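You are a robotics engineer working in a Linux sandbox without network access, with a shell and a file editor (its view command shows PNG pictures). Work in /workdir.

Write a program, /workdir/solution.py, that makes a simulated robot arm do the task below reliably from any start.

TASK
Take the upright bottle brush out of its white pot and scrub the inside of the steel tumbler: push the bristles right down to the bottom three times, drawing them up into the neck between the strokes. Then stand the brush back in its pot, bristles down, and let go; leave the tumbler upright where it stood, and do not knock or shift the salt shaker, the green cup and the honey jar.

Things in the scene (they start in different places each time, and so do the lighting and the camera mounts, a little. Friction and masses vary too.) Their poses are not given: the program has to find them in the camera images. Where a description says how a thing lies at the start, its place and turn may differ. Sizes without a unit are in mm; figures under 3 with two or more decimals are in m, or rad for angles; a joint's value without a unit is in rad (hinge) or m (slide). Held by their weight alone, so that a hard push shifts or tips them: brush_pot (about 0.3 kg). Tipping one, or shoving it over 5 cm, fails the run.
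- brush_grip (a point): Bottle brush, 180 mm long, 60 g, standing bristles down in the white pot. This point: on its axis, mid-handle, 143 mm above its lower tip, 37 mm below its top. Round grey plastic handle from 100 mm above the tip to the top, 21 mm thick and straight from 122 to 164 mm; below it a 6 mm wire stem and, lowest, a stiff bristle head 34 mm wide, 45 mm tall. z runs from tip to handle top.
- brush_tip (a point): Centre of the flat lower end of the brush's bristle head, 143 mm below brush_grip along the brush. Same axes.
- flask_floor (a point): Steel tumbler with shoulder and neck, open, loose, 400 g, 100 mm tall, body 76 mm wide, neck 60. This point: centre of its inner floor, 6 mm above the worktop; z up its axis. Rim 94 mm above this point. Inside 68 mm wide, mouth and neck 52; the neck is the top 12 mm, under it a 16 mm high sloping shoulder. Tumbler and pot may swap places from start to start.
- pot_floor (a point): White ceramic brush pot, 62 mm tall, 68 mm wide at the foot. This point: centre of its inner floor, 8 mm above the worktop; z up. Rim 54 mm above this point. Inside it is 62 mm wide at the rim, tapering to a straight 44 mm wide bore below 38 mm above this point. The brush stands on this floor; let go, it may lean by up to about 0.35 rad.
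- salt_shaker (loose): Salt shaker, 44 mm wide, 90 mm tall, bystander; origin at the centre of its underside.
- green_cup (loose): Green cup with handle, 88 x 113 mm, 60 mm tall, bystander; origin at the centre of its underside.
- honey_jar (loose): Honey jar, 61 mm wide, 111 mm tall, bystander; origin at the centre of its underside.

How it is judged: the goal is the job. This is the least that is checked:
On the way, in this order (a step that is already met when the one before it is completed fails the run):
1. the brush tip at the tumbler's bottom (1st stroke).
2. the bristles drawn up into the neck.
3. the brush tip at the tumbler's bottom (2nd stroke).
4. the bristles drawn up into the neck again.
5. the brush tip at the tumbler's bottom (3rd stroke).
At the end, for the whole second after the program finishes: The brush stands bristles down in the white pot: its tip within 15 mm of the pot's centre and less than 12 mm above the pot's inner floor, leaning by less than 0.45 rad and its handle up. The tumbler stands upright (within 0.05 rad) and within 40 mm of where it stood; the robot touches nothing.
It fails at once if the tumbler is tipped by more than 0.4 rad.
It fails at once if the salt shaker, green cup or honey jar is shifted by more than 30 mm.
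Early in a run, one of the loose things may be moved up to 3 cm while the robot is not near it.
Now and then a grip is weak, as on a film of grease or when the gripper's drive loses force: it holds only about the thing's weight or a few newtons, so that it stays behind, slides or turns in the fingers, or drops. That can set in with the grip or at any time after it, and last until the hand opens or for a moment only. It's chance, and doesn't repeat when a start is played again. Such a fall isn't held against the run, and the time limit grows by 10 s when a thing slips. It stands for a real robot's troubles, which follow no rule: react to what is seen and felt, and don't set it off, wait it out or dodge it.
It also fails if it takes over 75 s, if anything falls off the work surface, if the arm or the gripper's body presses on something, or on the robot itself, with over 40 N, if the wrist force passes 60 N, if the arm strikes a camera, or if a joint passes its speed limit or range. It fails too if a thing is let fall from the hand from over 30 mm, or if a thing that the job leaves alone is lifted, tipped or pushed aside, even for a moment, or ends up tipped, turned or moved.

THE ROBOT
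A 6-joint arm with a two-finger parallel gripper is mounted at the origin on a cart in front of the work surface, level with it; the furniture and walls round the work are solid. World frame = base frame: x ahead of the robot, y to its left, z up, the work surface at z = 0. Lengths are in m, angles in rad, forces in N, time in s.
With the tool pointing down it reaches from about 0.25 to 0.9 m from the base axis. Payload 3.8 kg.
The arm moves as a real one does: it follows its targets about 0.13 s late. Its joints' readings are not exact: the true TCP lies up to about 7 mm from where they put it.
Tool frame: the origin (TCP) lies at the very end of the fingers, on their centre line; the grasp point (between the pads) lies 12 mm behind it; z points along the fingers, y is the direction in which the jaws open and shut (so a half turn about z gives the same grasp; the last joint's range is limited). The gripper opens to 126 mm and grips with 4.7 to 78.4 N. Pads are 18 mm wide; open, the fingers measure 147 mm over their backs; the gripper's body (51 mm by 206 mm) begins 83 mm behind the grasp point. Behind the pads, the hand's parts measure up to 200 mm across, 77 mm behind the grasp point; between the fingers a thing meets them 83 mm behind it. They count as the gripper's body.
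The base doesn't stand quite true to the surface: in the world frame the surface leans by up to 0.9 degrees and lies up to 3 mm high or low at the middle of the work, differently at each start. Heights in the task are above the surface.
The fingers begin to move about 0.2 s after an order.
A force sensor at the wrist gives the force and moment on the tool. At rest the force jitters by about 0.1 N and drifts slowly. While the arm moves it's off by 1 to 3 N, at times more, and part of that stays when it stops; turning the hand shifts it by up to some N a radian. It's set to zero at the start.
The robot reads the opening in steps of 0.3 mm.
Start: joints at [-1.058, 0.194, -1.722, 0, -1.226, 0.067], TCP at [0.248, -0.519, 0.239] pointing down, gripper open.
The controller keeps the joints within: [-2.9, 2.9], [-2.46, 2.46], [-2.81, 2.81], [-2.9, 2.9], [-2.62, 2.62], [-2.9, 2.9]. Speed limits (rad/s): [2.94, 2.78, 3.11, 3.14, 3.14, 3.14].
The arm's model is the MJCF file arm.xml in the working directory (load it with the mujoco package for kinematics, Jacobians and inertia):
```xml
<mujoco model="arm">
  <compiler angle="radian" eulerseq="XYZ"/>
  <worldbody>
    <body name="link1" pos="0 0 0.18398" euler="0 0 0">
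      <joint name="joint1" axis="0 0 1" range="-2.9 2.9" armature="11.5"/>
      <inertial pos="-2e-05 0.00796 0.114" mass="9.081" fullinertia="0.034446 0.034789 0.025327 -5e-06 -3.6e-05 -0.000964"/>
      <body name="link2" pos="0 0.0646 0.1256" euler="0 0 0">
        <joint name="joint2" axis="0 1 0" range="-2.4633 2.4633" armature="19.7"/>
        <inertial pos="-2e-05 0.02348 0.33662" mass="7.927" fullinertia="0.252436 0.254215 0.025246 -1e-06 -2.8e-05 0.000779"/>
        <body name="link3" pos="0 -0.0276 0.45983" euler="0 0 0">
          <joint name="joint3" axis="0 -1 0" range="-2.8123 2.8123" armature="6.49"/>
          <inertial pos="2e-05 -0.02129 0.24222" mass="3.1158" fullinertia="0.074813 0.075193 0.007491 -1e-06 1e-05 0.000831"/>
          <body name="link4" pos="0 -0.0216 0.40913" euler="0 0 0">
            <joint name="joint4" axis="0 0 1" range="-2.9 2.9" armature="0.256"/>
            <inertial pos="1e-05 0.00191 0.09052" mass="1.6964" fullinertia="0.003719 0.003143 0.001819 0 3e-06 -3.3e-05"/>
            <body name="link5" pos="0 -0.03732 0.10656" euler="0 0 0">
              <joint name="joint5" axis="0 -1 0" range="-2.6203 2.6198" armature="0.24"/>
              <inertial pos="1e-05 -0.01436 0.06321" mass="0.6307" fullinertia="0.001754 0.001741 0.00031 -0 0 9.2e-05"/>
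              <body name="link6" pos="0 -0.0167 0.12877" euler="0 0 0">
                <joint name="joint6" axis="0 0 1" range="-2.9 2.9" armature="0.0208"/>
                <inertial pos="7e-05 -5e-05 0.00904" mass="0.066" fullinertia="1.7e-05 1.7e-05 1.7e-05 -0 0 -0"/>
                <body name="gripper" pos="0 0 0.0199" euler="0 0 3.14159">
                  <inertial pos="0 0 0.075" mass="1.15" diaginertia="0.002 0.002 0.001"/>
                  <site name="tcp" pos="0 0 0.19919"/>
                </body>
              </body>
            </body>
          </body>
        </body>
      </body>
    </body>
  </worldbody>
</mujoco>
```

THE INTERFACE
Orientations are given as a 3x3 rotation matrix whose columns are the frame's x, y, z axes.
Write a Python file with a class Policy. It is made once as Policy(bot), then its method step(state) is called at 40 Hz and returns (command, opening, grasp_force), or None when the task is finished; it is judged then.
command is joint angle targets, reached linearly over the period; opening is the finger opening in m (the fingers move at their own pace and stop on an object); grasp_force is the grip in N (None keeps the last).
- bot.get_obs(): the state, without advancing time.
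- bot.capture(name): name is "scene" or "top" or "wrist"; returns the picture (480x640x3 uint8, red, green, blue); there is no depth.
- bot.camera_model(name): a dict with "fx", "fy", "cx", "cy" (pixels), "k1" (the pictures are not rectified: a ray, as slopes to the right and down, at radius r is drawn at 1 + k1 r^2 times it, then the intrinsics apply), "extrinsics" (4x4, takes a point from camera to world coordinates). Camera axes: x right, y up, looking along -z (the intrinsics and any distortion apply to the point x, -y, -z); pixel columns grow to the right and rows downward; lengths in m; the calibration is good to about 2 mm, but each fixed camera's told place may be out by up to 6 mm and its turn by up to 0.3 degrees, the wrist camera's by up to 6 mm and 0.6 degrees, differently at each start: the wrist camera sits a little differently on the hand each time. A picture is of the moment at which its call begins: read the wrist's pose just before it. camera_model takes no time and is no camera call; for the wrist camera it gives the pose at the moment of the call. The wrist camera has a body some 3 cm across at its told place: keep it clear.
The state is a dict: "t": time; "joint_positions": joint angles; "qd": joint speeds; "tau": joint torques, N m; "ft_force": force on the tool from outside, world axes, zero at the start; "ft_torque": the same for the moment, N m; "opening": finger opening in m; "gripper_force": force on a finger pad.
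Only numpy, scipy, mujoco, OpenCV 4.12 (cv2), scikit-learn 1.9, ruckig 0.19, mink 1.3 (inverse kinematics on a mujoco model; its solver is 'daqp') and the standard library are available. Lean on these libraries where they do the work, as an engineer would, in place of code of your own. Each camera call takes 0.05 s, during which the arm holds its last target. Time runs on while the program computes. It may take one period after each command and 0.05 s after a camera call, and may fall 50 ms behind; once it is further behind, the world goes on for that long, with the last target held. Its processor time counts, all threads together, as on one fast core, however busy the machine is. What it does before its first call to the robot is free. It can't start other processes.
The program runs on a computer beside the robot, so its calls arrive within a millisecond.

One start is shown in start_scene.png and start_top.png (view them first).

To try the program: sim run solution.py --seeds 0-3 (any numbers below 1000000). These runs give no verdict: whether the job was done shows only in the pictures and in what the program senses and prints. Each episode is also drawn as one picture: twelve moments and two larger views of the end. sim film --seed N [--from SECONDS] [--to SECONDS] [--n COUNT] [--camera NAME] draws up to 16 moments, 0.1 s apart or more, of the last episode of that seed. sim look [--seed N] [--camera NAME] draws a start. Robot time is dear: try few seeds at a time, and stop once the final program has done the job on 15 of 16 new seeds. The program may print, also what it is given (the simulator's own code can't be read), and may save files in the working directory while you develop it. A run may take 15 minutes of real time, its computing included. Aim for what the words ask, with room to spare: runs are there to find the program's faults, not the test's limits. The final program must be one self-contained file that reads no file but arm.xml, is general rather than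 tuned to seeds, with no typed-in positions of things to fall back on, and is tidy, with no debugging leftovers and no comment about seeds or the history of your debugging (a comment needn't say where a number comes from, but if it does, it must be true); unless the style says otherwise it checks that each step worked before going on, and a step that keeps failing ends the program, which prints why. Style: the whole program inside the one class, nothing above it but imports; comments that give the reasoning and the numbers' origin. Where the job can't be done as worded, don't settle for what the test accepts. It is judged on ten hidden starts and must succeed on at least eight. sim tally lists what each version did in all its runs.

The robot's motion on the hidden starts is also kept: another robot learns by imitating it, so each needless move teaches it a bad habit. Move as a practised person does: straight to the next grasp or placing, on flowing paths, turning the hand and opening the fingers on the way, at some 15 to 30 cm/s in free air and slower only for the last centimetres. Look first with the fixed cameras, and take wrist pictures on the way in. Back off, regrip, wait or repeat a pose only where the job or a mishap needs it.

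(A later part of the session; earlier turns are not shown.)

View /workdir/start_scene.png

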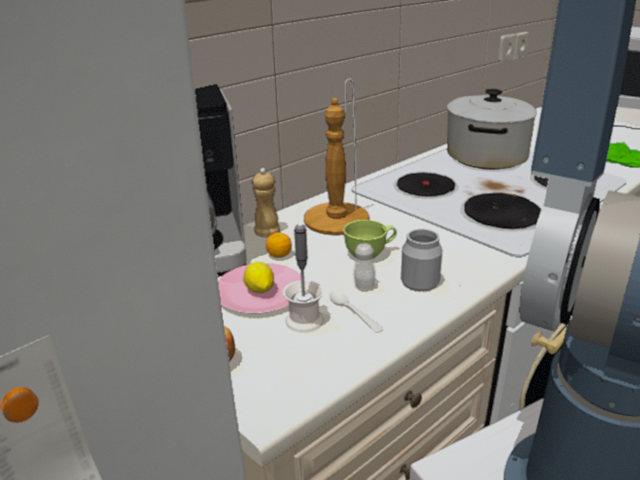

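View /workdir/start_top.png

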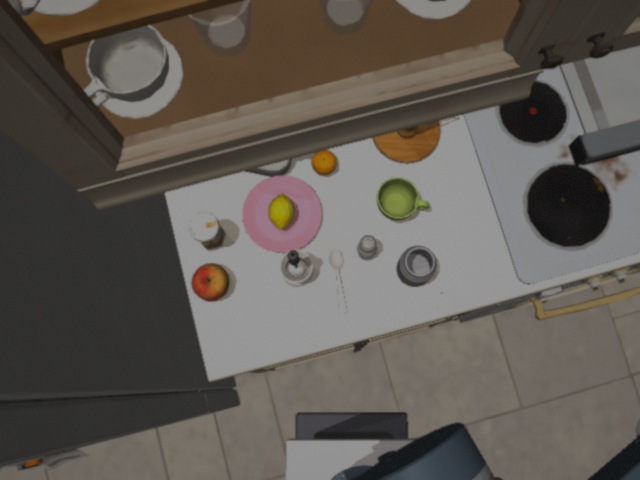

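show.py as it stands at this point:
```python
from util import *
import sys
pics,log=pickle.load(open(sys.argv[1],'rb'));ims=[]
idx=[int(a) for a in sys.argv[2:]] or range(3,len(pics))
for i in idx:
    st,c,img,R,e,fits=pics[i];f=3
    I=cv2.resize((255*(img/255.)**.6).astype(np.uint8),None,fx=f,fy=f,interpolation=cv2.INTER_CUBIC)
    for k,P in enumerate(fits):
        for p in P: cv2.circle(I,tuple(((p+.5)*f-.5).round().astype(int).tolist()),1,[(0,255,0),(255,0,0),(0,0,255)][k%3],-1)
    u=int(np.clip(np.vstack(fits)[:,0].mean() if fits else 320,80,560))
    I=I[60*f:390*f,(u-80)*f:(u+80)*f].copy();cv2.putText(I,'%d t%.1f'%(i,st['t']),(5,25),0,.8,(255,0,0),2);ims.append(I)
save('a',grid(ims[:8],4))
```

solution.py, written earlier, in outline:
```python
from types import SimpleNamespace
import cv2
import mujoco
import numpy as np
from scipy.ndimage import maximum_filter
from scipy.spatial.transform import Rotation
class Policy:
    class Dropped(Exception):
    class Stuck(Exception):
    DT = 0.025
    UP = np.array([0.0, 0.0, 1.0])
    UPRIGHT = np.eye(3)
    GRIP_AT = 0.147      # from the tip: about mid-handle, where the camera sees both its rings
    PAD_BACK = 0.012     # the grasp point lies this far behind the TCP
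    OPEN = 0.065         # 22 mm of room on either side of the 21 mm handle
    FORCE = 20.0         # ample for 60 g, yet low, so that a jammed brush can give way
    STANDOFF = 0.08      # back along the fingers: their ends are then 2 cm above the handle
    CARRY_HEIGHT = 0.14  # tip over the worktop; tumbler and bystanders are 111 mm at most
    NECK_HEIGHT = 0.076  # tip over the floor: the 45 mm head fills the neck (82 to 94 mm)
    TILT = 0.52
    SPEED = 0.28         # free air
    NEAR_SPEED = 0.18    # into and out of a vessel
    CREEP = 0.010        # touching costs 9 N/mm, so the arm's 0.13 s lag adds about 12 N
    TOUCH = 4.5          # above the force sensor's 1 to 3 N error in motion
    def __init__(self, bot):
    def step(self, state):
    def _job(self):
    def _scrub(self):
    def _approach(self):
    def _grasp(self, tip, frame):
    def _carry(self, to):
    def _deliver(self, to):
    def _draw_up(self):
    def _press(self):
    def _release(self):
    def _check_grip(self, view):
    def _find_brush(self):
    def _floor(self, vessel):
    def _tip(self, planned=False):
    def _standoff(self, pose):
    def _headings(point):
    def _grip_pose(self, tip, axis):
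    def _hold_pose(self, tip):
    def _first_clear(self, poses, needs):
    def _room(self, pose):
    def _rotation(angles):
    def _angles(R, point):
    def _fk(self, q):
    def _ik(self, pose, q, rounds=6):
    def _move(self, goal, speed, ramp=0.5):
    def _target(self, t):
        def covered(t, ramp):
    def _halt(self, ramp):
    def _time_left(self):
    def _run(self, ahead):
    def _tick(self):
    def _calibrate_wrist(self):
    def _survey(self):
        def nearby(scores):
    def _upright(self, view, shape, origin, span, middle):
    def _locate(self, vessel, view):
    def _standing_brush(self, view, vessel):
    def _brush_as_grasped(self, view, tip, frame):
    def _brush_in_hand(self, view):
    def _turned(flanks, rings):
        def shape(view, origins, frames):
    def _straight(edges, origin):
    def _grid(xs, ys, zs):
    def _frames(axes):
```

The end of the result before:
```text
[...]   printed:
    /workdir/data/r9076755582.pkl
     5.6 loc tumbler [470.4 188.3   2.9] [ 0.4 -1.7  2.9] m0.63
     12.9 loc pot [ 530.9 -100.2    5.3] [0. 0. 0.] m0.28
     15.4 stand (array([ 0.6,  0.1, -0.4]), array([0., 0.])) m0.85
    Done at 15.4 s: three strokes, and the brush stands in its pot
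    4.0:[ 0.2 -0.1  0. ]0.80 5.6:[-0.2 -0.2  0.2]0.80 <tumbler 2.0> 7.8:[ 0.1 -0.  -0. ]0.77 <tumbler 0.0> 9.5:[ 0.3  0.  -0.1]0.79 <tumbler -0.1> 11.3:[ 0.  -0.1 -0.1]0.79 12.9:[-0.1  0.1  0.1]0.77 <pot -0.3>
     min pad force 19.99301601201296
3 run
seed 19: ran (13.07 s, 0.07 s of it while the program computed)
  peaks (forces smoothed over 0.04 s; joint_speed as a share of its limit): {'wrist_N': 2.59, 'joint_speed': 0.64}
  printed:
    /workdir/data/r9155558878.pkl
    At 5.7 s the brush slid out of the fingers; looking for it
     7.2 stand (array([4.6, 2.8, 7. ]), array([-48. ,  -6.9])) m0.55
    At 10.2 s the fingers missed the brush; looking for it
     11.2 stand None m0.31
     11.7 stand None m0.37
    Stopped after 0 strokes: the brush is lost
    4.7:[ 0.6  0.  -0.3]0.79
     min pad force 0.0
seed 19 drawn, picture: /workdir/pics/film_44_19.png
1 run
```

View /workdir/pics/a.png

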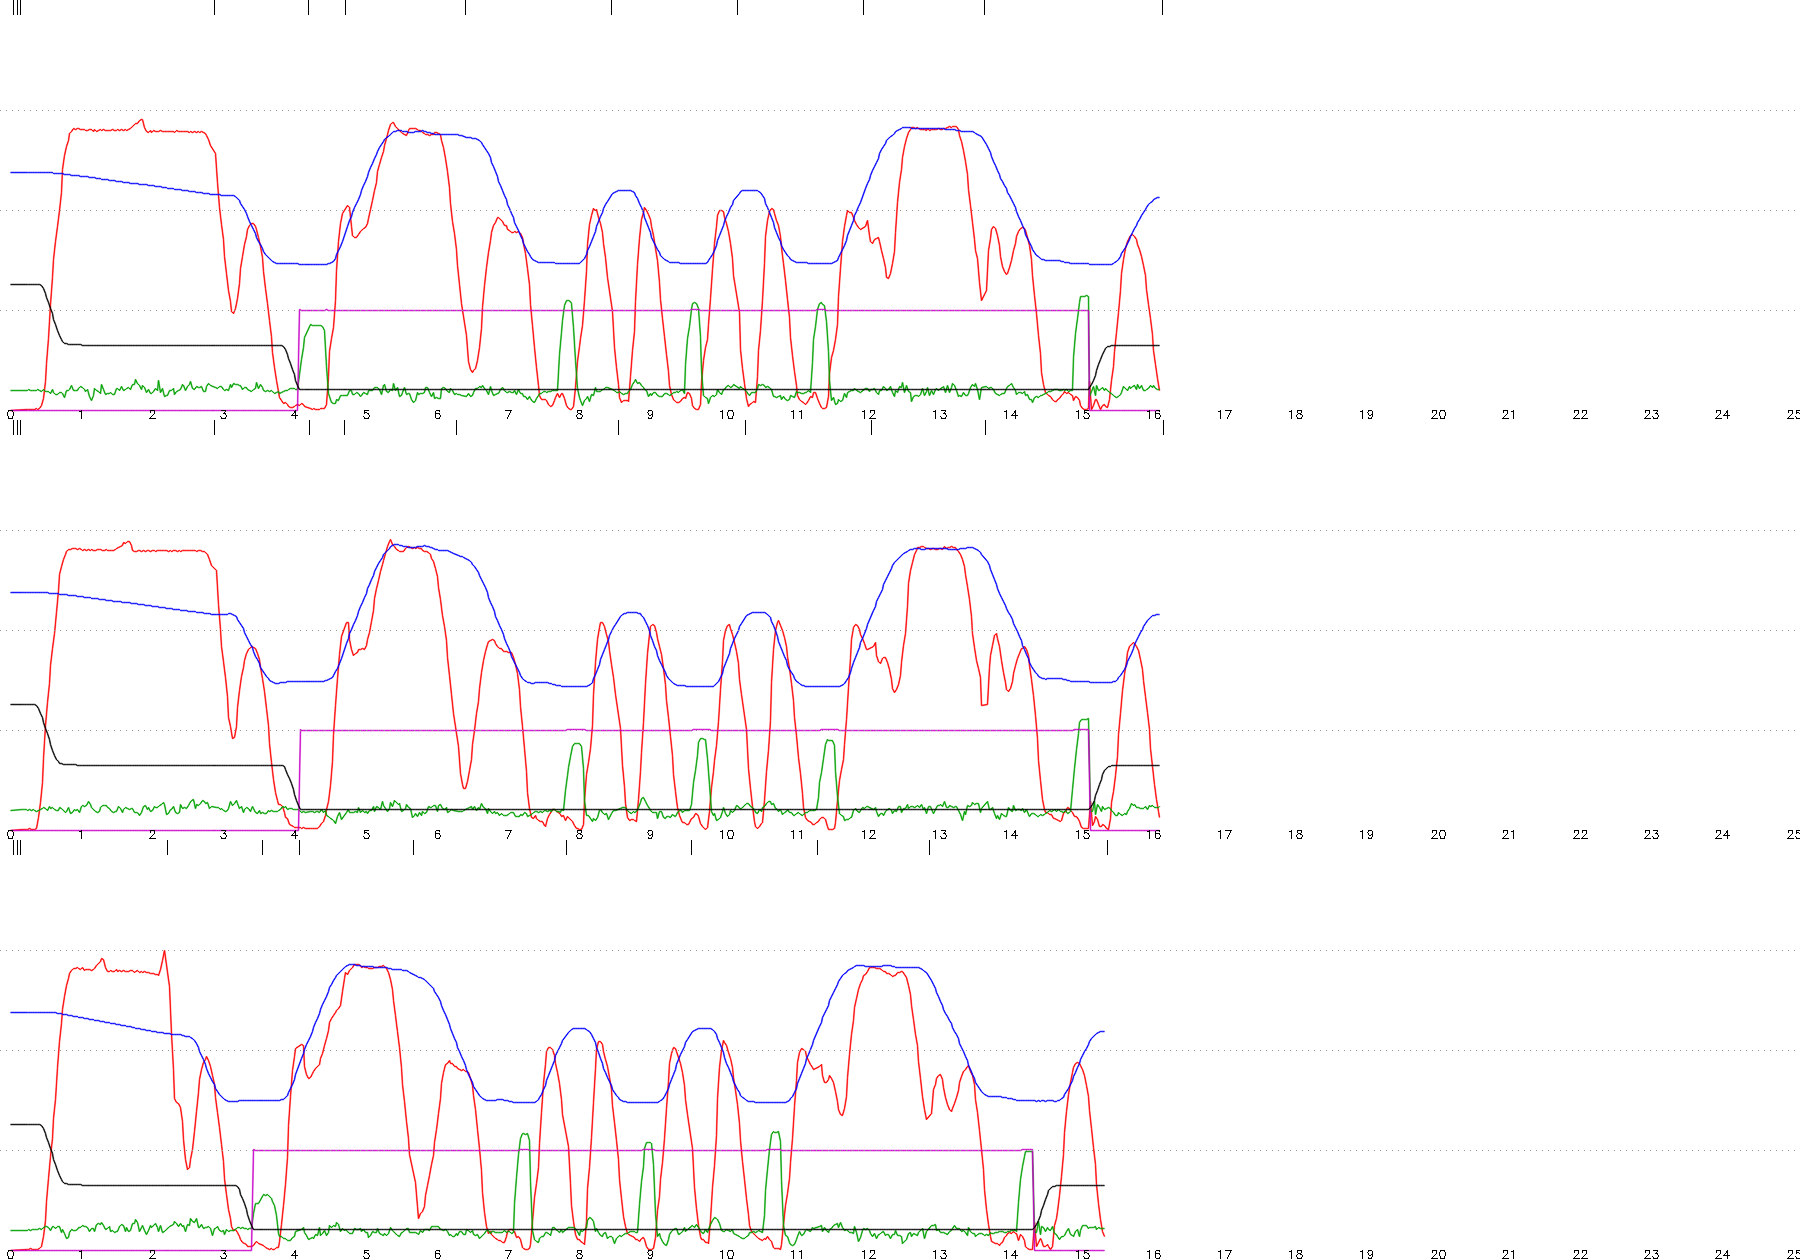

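View /workdir/pics/film_44_19.png

```bash
cd /workdir; python show.py data/r9155558878.pkl 6 7; cat > post2.py <<'E'
from solution import *
np.set_printoptions(precision=2,suppress=True,linewidth=160)
P=Policy(None)
for p in ((.40,.18),(.52,.17),(.45,-.05),(.55,-.15)):
  for th in (.8,1.0,1.2):
    for off in (0,.4,.8,1.2):
        s=''
        for z in (.15,.29):
            h=P._headings(p)[0]+off;pose=np.r_[p,z,h,0,th];r=P._room(pose);s+=' %5.2f %s w%s'%(r,P.data.qpos.copy(),P.data.xpos[5].copy())
        print(p,th,off,s)
E
python post2.py
```

View /workdir/pics/a.png

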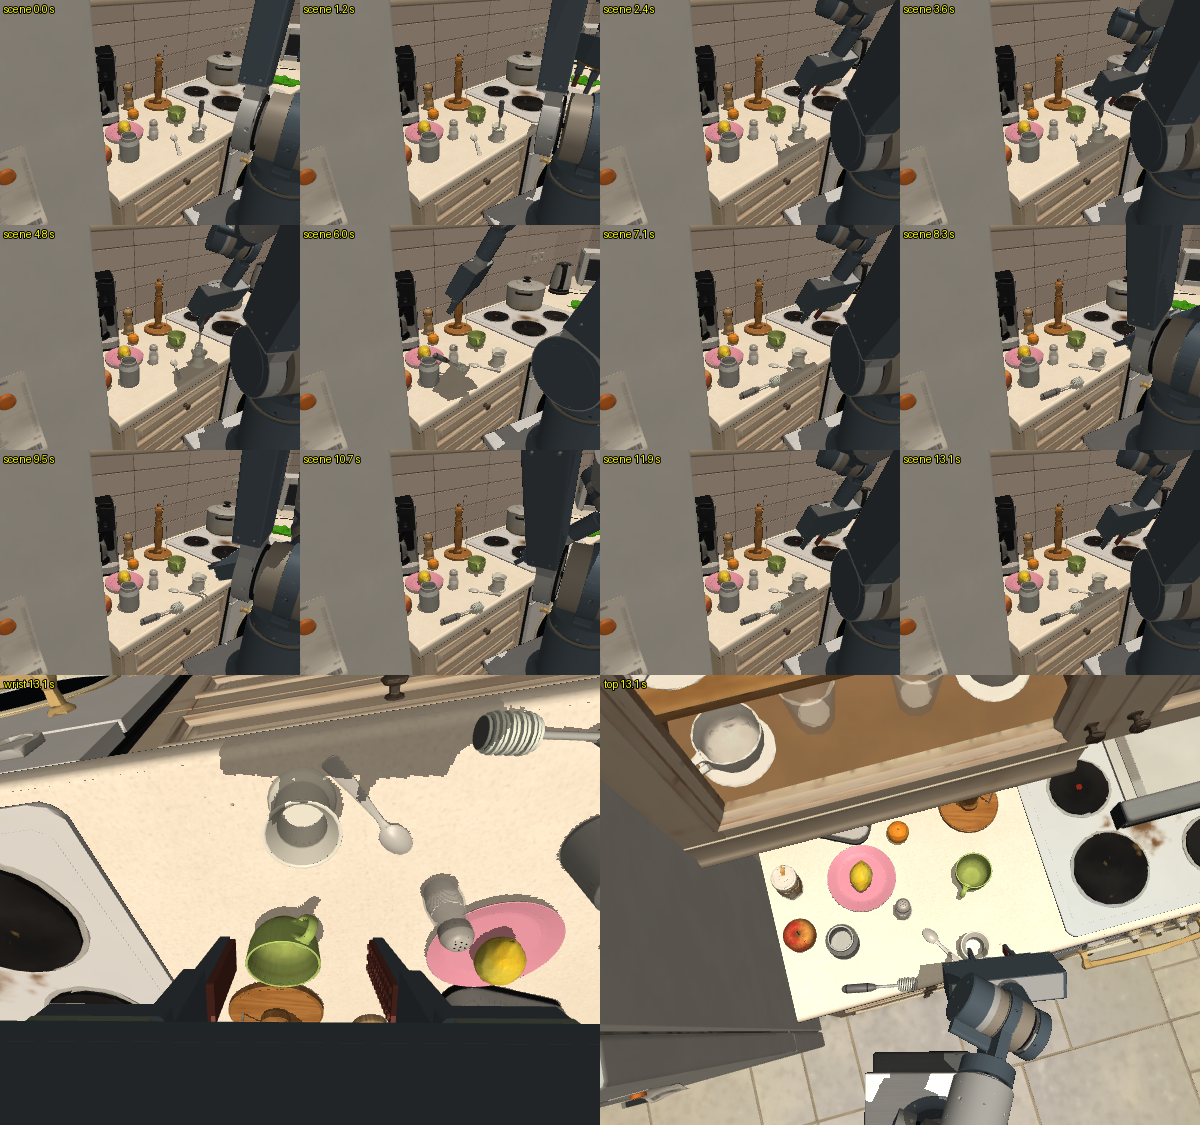

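```text
(0.4, 0.18) 0.8 0   0.12 [-0.06 -0.25 -2.5   1.11 -0.74  1.33] w[ 0.26 -0.02  0.4 ]  0.12 [-0.   -0.53 -2.37  0.81 -0.95  1.82] w[ 0.26 -0.01  0.54]
(0.4, 0.18) 0.8 0.4   0.17 [-0.14 -0.01 -2.31  0.98 -1.04  1.04] w[ 0.36 -0.06  0.4 ]  0.15 [-0.12 -0.26 -2.19  0.85 -1.25  1.37] w[ 0.35 -0.05  0.54]
(0.4, 0.18) 0.8 0.8   0.14 [-0.1   0.19 -2.1   0.81 -1.25  0.87] w[ 0.45 -0.05  0.4 ]  0.10 [-0.09 -0.02 -2.    0.77 -1.48  1.1 ] w[ 0.45 -0.05  0.54]
(0.4, 0.18) 0.8 1.2   0.07 [-0.    0.35 -1.9   0.65 -1.44  0.71] w[ 0.54 -0.02  0.4 ]  0.01 [-0.    0.16 -1.81  0.65 -1.66  0.88] w[ 0.54 -0.02  0.54]
(0.4, 0.18) 1.0 0   0.13 [-0.28 -0.12 -2.56  1.41 -0.93  0.86] w[ 0.24 -0.06  0.35]  0.13 [-0.21 -0.51 -2.46  1.11 -1.04  1.45] w[ 0.24 -0.05  0.49]
(0.4, 0.18) 1.0 0.4   0.18 [-0.28  0.13 -2.32  1.14 -1.18  0.76] w[ 0.35 -0.1   0.35]  0.18 [-0.27 -0.18 -2.24  1.04 -1.35  1.13] w[ 0.34 -0.1   0.49]
(0.4, 0.18) 1.0 0.8   0.15 [-0.2   0.32 -2.07  0.92 -1.38  0.7 ] w[ 0.46 -0.1   0.35]  0.11 [-0.2   0.08 -2.01  0.9  -1.57  0.95] w[ 0.46 -0.1   0.49]
(0.4, 0.18) 1.0 1.2   0.08 [-0.07  0.48 -1.85  0.73 -1.57  0.62] w[ 0.57 -0.05  0.35]  0.01 [-0.07  0.28 -1.78  0.75 -1.77  0.8 ] w[ 0.57 -0.05  0.49]
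(0.4, 0.18) 1.2 0   0.14 [-0.44  0.12 -2.58  1.57 -1.16  0.47] w[ 0.23 -0.09  0.28]  0.14 [-0.39 -0.41 -2.53  1.35 -1.19  1.1 ] w[ 0.22 -0.08  0.43]
(0.4, 0.18) 1.2 0.4   0.19 [-0.39  0.31 -2.3   1.24 -1.33  0.54] w[ 0.34 -0.14  0.28]  0.19 [-0.38 -0.05 -2.27  1.18 -1.47  0.91] w[ 0.34 -0.13  0.43]
(0.4, 0.18) 1.2 0.8   0.17 [-0.27  0.47 -2.03  1.   -1.52  0.56] w[ 0.47 -0.13  0.28]  0.14 [-0.27  0.2  -2.01  1.01 -1.68  0.82] w[ 0.47 -0.13  0.43]
(0.4, 0.18) 1.2 1.2   0.11 [-0.12  0.62 -1.79  0.8  -1.71  0.55] w[ 0.59 -0.08  0.28]  0.03 [-0.12  0.39 -1.76  0.84 -1.88  0.73] w[ 0.59 -0.08  0.43]
(0.52, 0.17) 0.8 0   0.15 [-0.02 -0.02 -2.3   1.2  -0.6   1.36] w[ 0.36 -0.    0.4 ]  0.13 [ 0.03 -0.26 -2.2   0.82 -0.76  1.87] w[0.35 0.   0.54]
(0.52, 0.17) 0.8 0.4   0.15 [-0.12  0.16 -2.12  1.03 -0.95  1.14] w[ 0.44 -0.06  0.4 ]  0.09 [-0.1  -0.05 -2.02  0.88 -1.12  1.45] w[ 0.44 -0.05  0.54]
(0.52, 0.17) 0.8 0.8   0.08 [-0.11  0.34 -1.89  0.86 -1.22  0.98] w[ 0.54 -0.07  0.4 ]  0.02 [-0.11  0.16 -1.8   0.8  -1.4   1.19] w[ 0.54 -0.07  0.54]
(0.52, 0.17) 0.8 1.2   0.01 [-0.05  0.5  -1.67  0.69 -1.45  0.82] w[ 0.63 -0.04  0.4 ] -0.06 [-0.05  0.35 -1.58  0.69 -1.65  0.98] w[ 0.63 -0.04  0.54]
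(0.52, 0.17) 1.0 0   0.16 [-0.18  0.07 -2.38  1.58 -0.78  0.87] w[ 0.33 -0.04  0.35]  0.16 [-0.12 -0.26 -2.29  1.21 -0.81  1.45] w[ 0.33 -0.04  0.49]
(0.52, 0.17) 1.0 0.4   0.18 [-0.24  0.26 -2.14  1.24 -1.08  0.86] w[ 0.43 -0.1   0.35]  0.13 [-0.22  0.   -2.07  1.11 -1.2   1.19] w[ 0.43 -0.1   0.49]
(0.52, 0.17) 1.0 0.8   0.10 [-0.2   0.45 -1.87  0.99 -1.35  0.81] w[ 0.54 -0.12  0.35]  0.04 [-0.2   0.24 -1.81  0.96 -1.5   1.04] w[ 0.54 -0.11  0.49]
(0.52, 0.17) 1.0 1.2   0.04 [-0.11  0.62 -1.61  0.8  -1.59  0.74] w[ 0.65 -0.08  0.35] -0.04 [-0.11  0.44 -1.55  0.82 -1.75  0.91] w[ 0.65 -0.08  0.49]
(0.52, 0.17) 1.2 0   0.16 [-0.31  0.24 -2.42  1.8  -1.03  0.51] w[ 0.31 -0.07  0.28]  0.16 [-0.26 -0.18 -2.38  1.53 -0.96  1.05] w[ 0.31 -0.07  0.43]
(0.52, 0.17) 1.2 0.4   0.21 [-0.33  0.4  -2.14  1.38 -1.25  0.63] w[ 0.42 -0.13  0.29]  0.16 [-0.32  0.1  -2.11  1.29 -1.32  0.97] w[ 0.42 -0.13  0.43]
(0.52, 0.17) 1.2 0.8   0.13 [-0.27  0.58 -1.84  1.1  -1.48  0.68] w[ 0.55 -0.15  0.29]  0.08 [-0.26  0.34 -1.82  1.1  -1.6   0.92] w[ 0.54 -0.15  0.43]
(0.52, 0.17) 1.2 1.2   0.06 [-0.16  0.74 -1.55  0.89 -1.73  0.68] w[ 0.67 -0.11  0.29] -0.02 [-0.16  0.55 -1.53  0.93 -1.86  0.85] w[ 0.67 -0.11  0.43]
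(0.45, -0.05) 0.8 0   0.28 [-0.47 -0.31 -2.54  1.14 -0.55  1.52] w[ 0.22 -0.11  0.4 ]  0.23 [-0.38 -0.59 -2.41  0.68 -0.75  2.13] w[ 0.22 -0.1   0.54]
(0.45, -0.05) 0.8 0.4   0.27 [-0.64 -0.07 -2.36  1.05 -0.92  1.14] w[ 0.26 -0.2   0.4 ]  0.19 [-0.61 -0.33 -2.24  0.86 -1.12  1.52] w[ 0.26 -0.2   0.54]
(0.45, -0.05) 0.8 0.8   0.19 [-0.64  0.14 -2.16  0.89 -1.17  0.94] w[ 0.34 -0.26  0.4 ]  0.15 [-0.63 -0.08 -2.05  0.81 -1.38  1.2 ] w[ 0.34 -0.26  0.54]
(0.45, -0.05) 0.8 1.2   0.11 [-0.57  0.31 -1.95  0.72 -1.37  0.79] w[ 0.43 -0.29  0.4 ]  0.07 [-0.57  0.12 -1.85  0.7  -1.59  0.98] w[ 0.43 -0.29  0.54]
(0.45, -0.05) 1.0 0   0.27 [-0.71 -0.21 -2.62  1.57 -0.77  0.91] w[ 0.18 -0.13  0.35]  0.25 [-0.59 -0.62 -2.51  1.08 -0.8   1.68] w[ 0.18 -0.12  0.49]
(0.45, -0.05) 1.0 0.4   0.28 [-0.8   0.06 -2.39  1.26 -1.08  0.8 ] w[ 0.23 -0.23  0.35]  0.21 [-0.78 -0.27 -2.31  1.09 -1.22  1.23] w[ 0.23 -0.23  0.49]
(0.45, -0.05) 1.0 0.8   0.22 [-0.75  0.27 -2.14  1.01 -1.3   0.74] w[ 0.32 -0.31  0.35]  0.18 [-0.75  0.01 -2.07  0.97 -1.48  1.02] w[ 0.32 -0.3   0.49]
(0.45, -0.05) 1.0 1.2   0.13 [-0.65  0.44 -1.9   0.81 -1.5   0.67] w[ 0.43 -0.34  0.35]  0.09 [-0.65  0.23 -1.84  0.82 -1.69  0.87] w[ 0.43 -0.34  0.49]
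(0.45, -0.05) 1.2 0   0.28 [-0.91  0.06 -2.67  1.79 -1.07  0.44] w[ 0.14 -0.15  0.28]  0.27 [-0.81 -0.56 -2.61  1.43 -0.97  1.24] w[ 0.14 -0.14  0.43]
(0.45, -0.05) 1.2 0.4   0.33 [-0.93  0.25 -2.39  1.38 -1.25  0.53] w[ 0.2  -0.26  0.28]  0.24 [-0.91 -0.15 -2.36  1.27 -1.35  0.97] w[ 0.2  -0.25  0.43]
(0.45, -0.05) 1.2 0.8   0.25 [-0.83  0.42 -2.12  1.11 -1.44  0.57] w[ 0.3  -0.34  0.28]  0.20 [-0.83  0.13 -2.09  1.09 -1.58  0.86] w[ 0.3  -0.33  0.43]
(0.45, -0.05) 1.2 1.2   0.16 [-0.7   0.58 -1.85  0.89 -1.63  0.58] w[ 0.43 -0.37  0.28]  0.12 [-0.7   0.34 -1.83  0.92 -1.79  0.78] w[ 0.43 -0.37  0.43]
(0.55, -0.15) 0.8 0   0.24 [-0.49 -0.03 -2.32  1.25 -0.4   1.52] w[ 0.31 -0.16  0.4 ]  0.16 [-0.42 -0.28 -2.22  0.67 -0.56  2.21] w[ 0.31 -0.15  0.54]
(0.55, -0.15) 0.8 0.4   0.20 [-0.65  0.13 -2.16  1.11 -0.8   1.24] w[ 0.34 -0.26  0.4 ]  0.13 [-0.63 -0.1  -2.06  0.89 -0.96  1.61] w[ 0.34 -0.25  0.54]
(0.55, -0.15) 0.8 0.8   0.14 [-0.69  0.3  -1.94  0.93 -1.1   1.07] w[ 0.4  -0.34  0.4 ]  0.09 [-0.68  0.11 -1.85  0.85 -1.28  1.31] w[ 0.4  -0.33  0.54]
(0.55, -0.15) 0.8 1.2   0.08 [-0.65  0.47 -1.71  0.77 -1.36  0.91] w[ 0.48 -0.38  0.4 ]  0.04 [-0.65  0.31 -1.62  0.75 -1.54  1.09] w[ 0.48 -0.38  0.54]
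(0.55, -0.15) 1.0 0   0.27 [-0.67  0.04 -2.41  1.83 -0.61  0.82] w[ 0.26 -0.18  0.35]  0.19 [-0.56 -0.3  -2.32  1.21 -0.54  1.63] w[ 0.27 -0.16  0.49]
(0.55, -0.15) 1.0 0.4   0.24 [-0.78  0.21 -2.2   1.38 -0.94  0.89] w[ 0.3  -0.28  0.35]  0.16 [-0.76 -0.06 -2.13  1.17 -1.02  1.29] w[ 0.3  -0.28  0.49]
(0.55, -0.15) 1.0 0.8   0.18 [-0.79  0.4  -1.94  1.1  -1.23  0.86] w[ 0.37 -0.37  0.35]  0.13 [-0.78  0.18 -1.88  1.03 -1.36  1.12] w[ 0.37 -0.37  0.49]
(0.55, -0.15) 1.0 1.2   0.12 [-0.72  0.58 -1.67  0.89 -1.49  0.8 ] w[ 0.47 -0.43  0.35]  0.08 [-0.72  0.4  -1.61  0.89 -1.64  0.99] w[ 0.47 -0.42  0.49]
(0.55, -0.15) 1.2 0   0.30 [-0.79  0.2  -2.48  2.09 -0.93  0.42] w[ 0.23 -0.18  0.28]  0.21 [-0.72 -0.24 -2.43  1.7  -0.71  1.06] w[ 0.23 -0.18  0.43]
(0.55, -0.15) 1.2 0.4   0.28 [-0.88  0.36 -2.22  1.56 -1.14  0.61] w[ 0.27 -0.3   0.28]  0.20 [-0.86  0.02 -2.19  1.41 -1.15  1.01] w[ 0.27 -0.3   0.43]
(0.55, -0.15) 1.2 0.8   0.22 [-0.86  0.53 -1.93  1.23 -1.37  0.69] w[ 0.35 -0.4   0.29]  0.17 [-0.85  0.27 -1.91  1.19 -1.47  0.96] w[ 0.35 -0.4   0.43]
(0.55, -0.15) 1.2 1.2   0.15 [-0.77  0.7  -1.62  0.99 -1.62  0.72] w[ 0.46 -0.46  0.29]  0.11 [-0.77  0.49 -1.6   1.01 -1.75  0.91] w[ 0.46 -0.46  0.43]
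```

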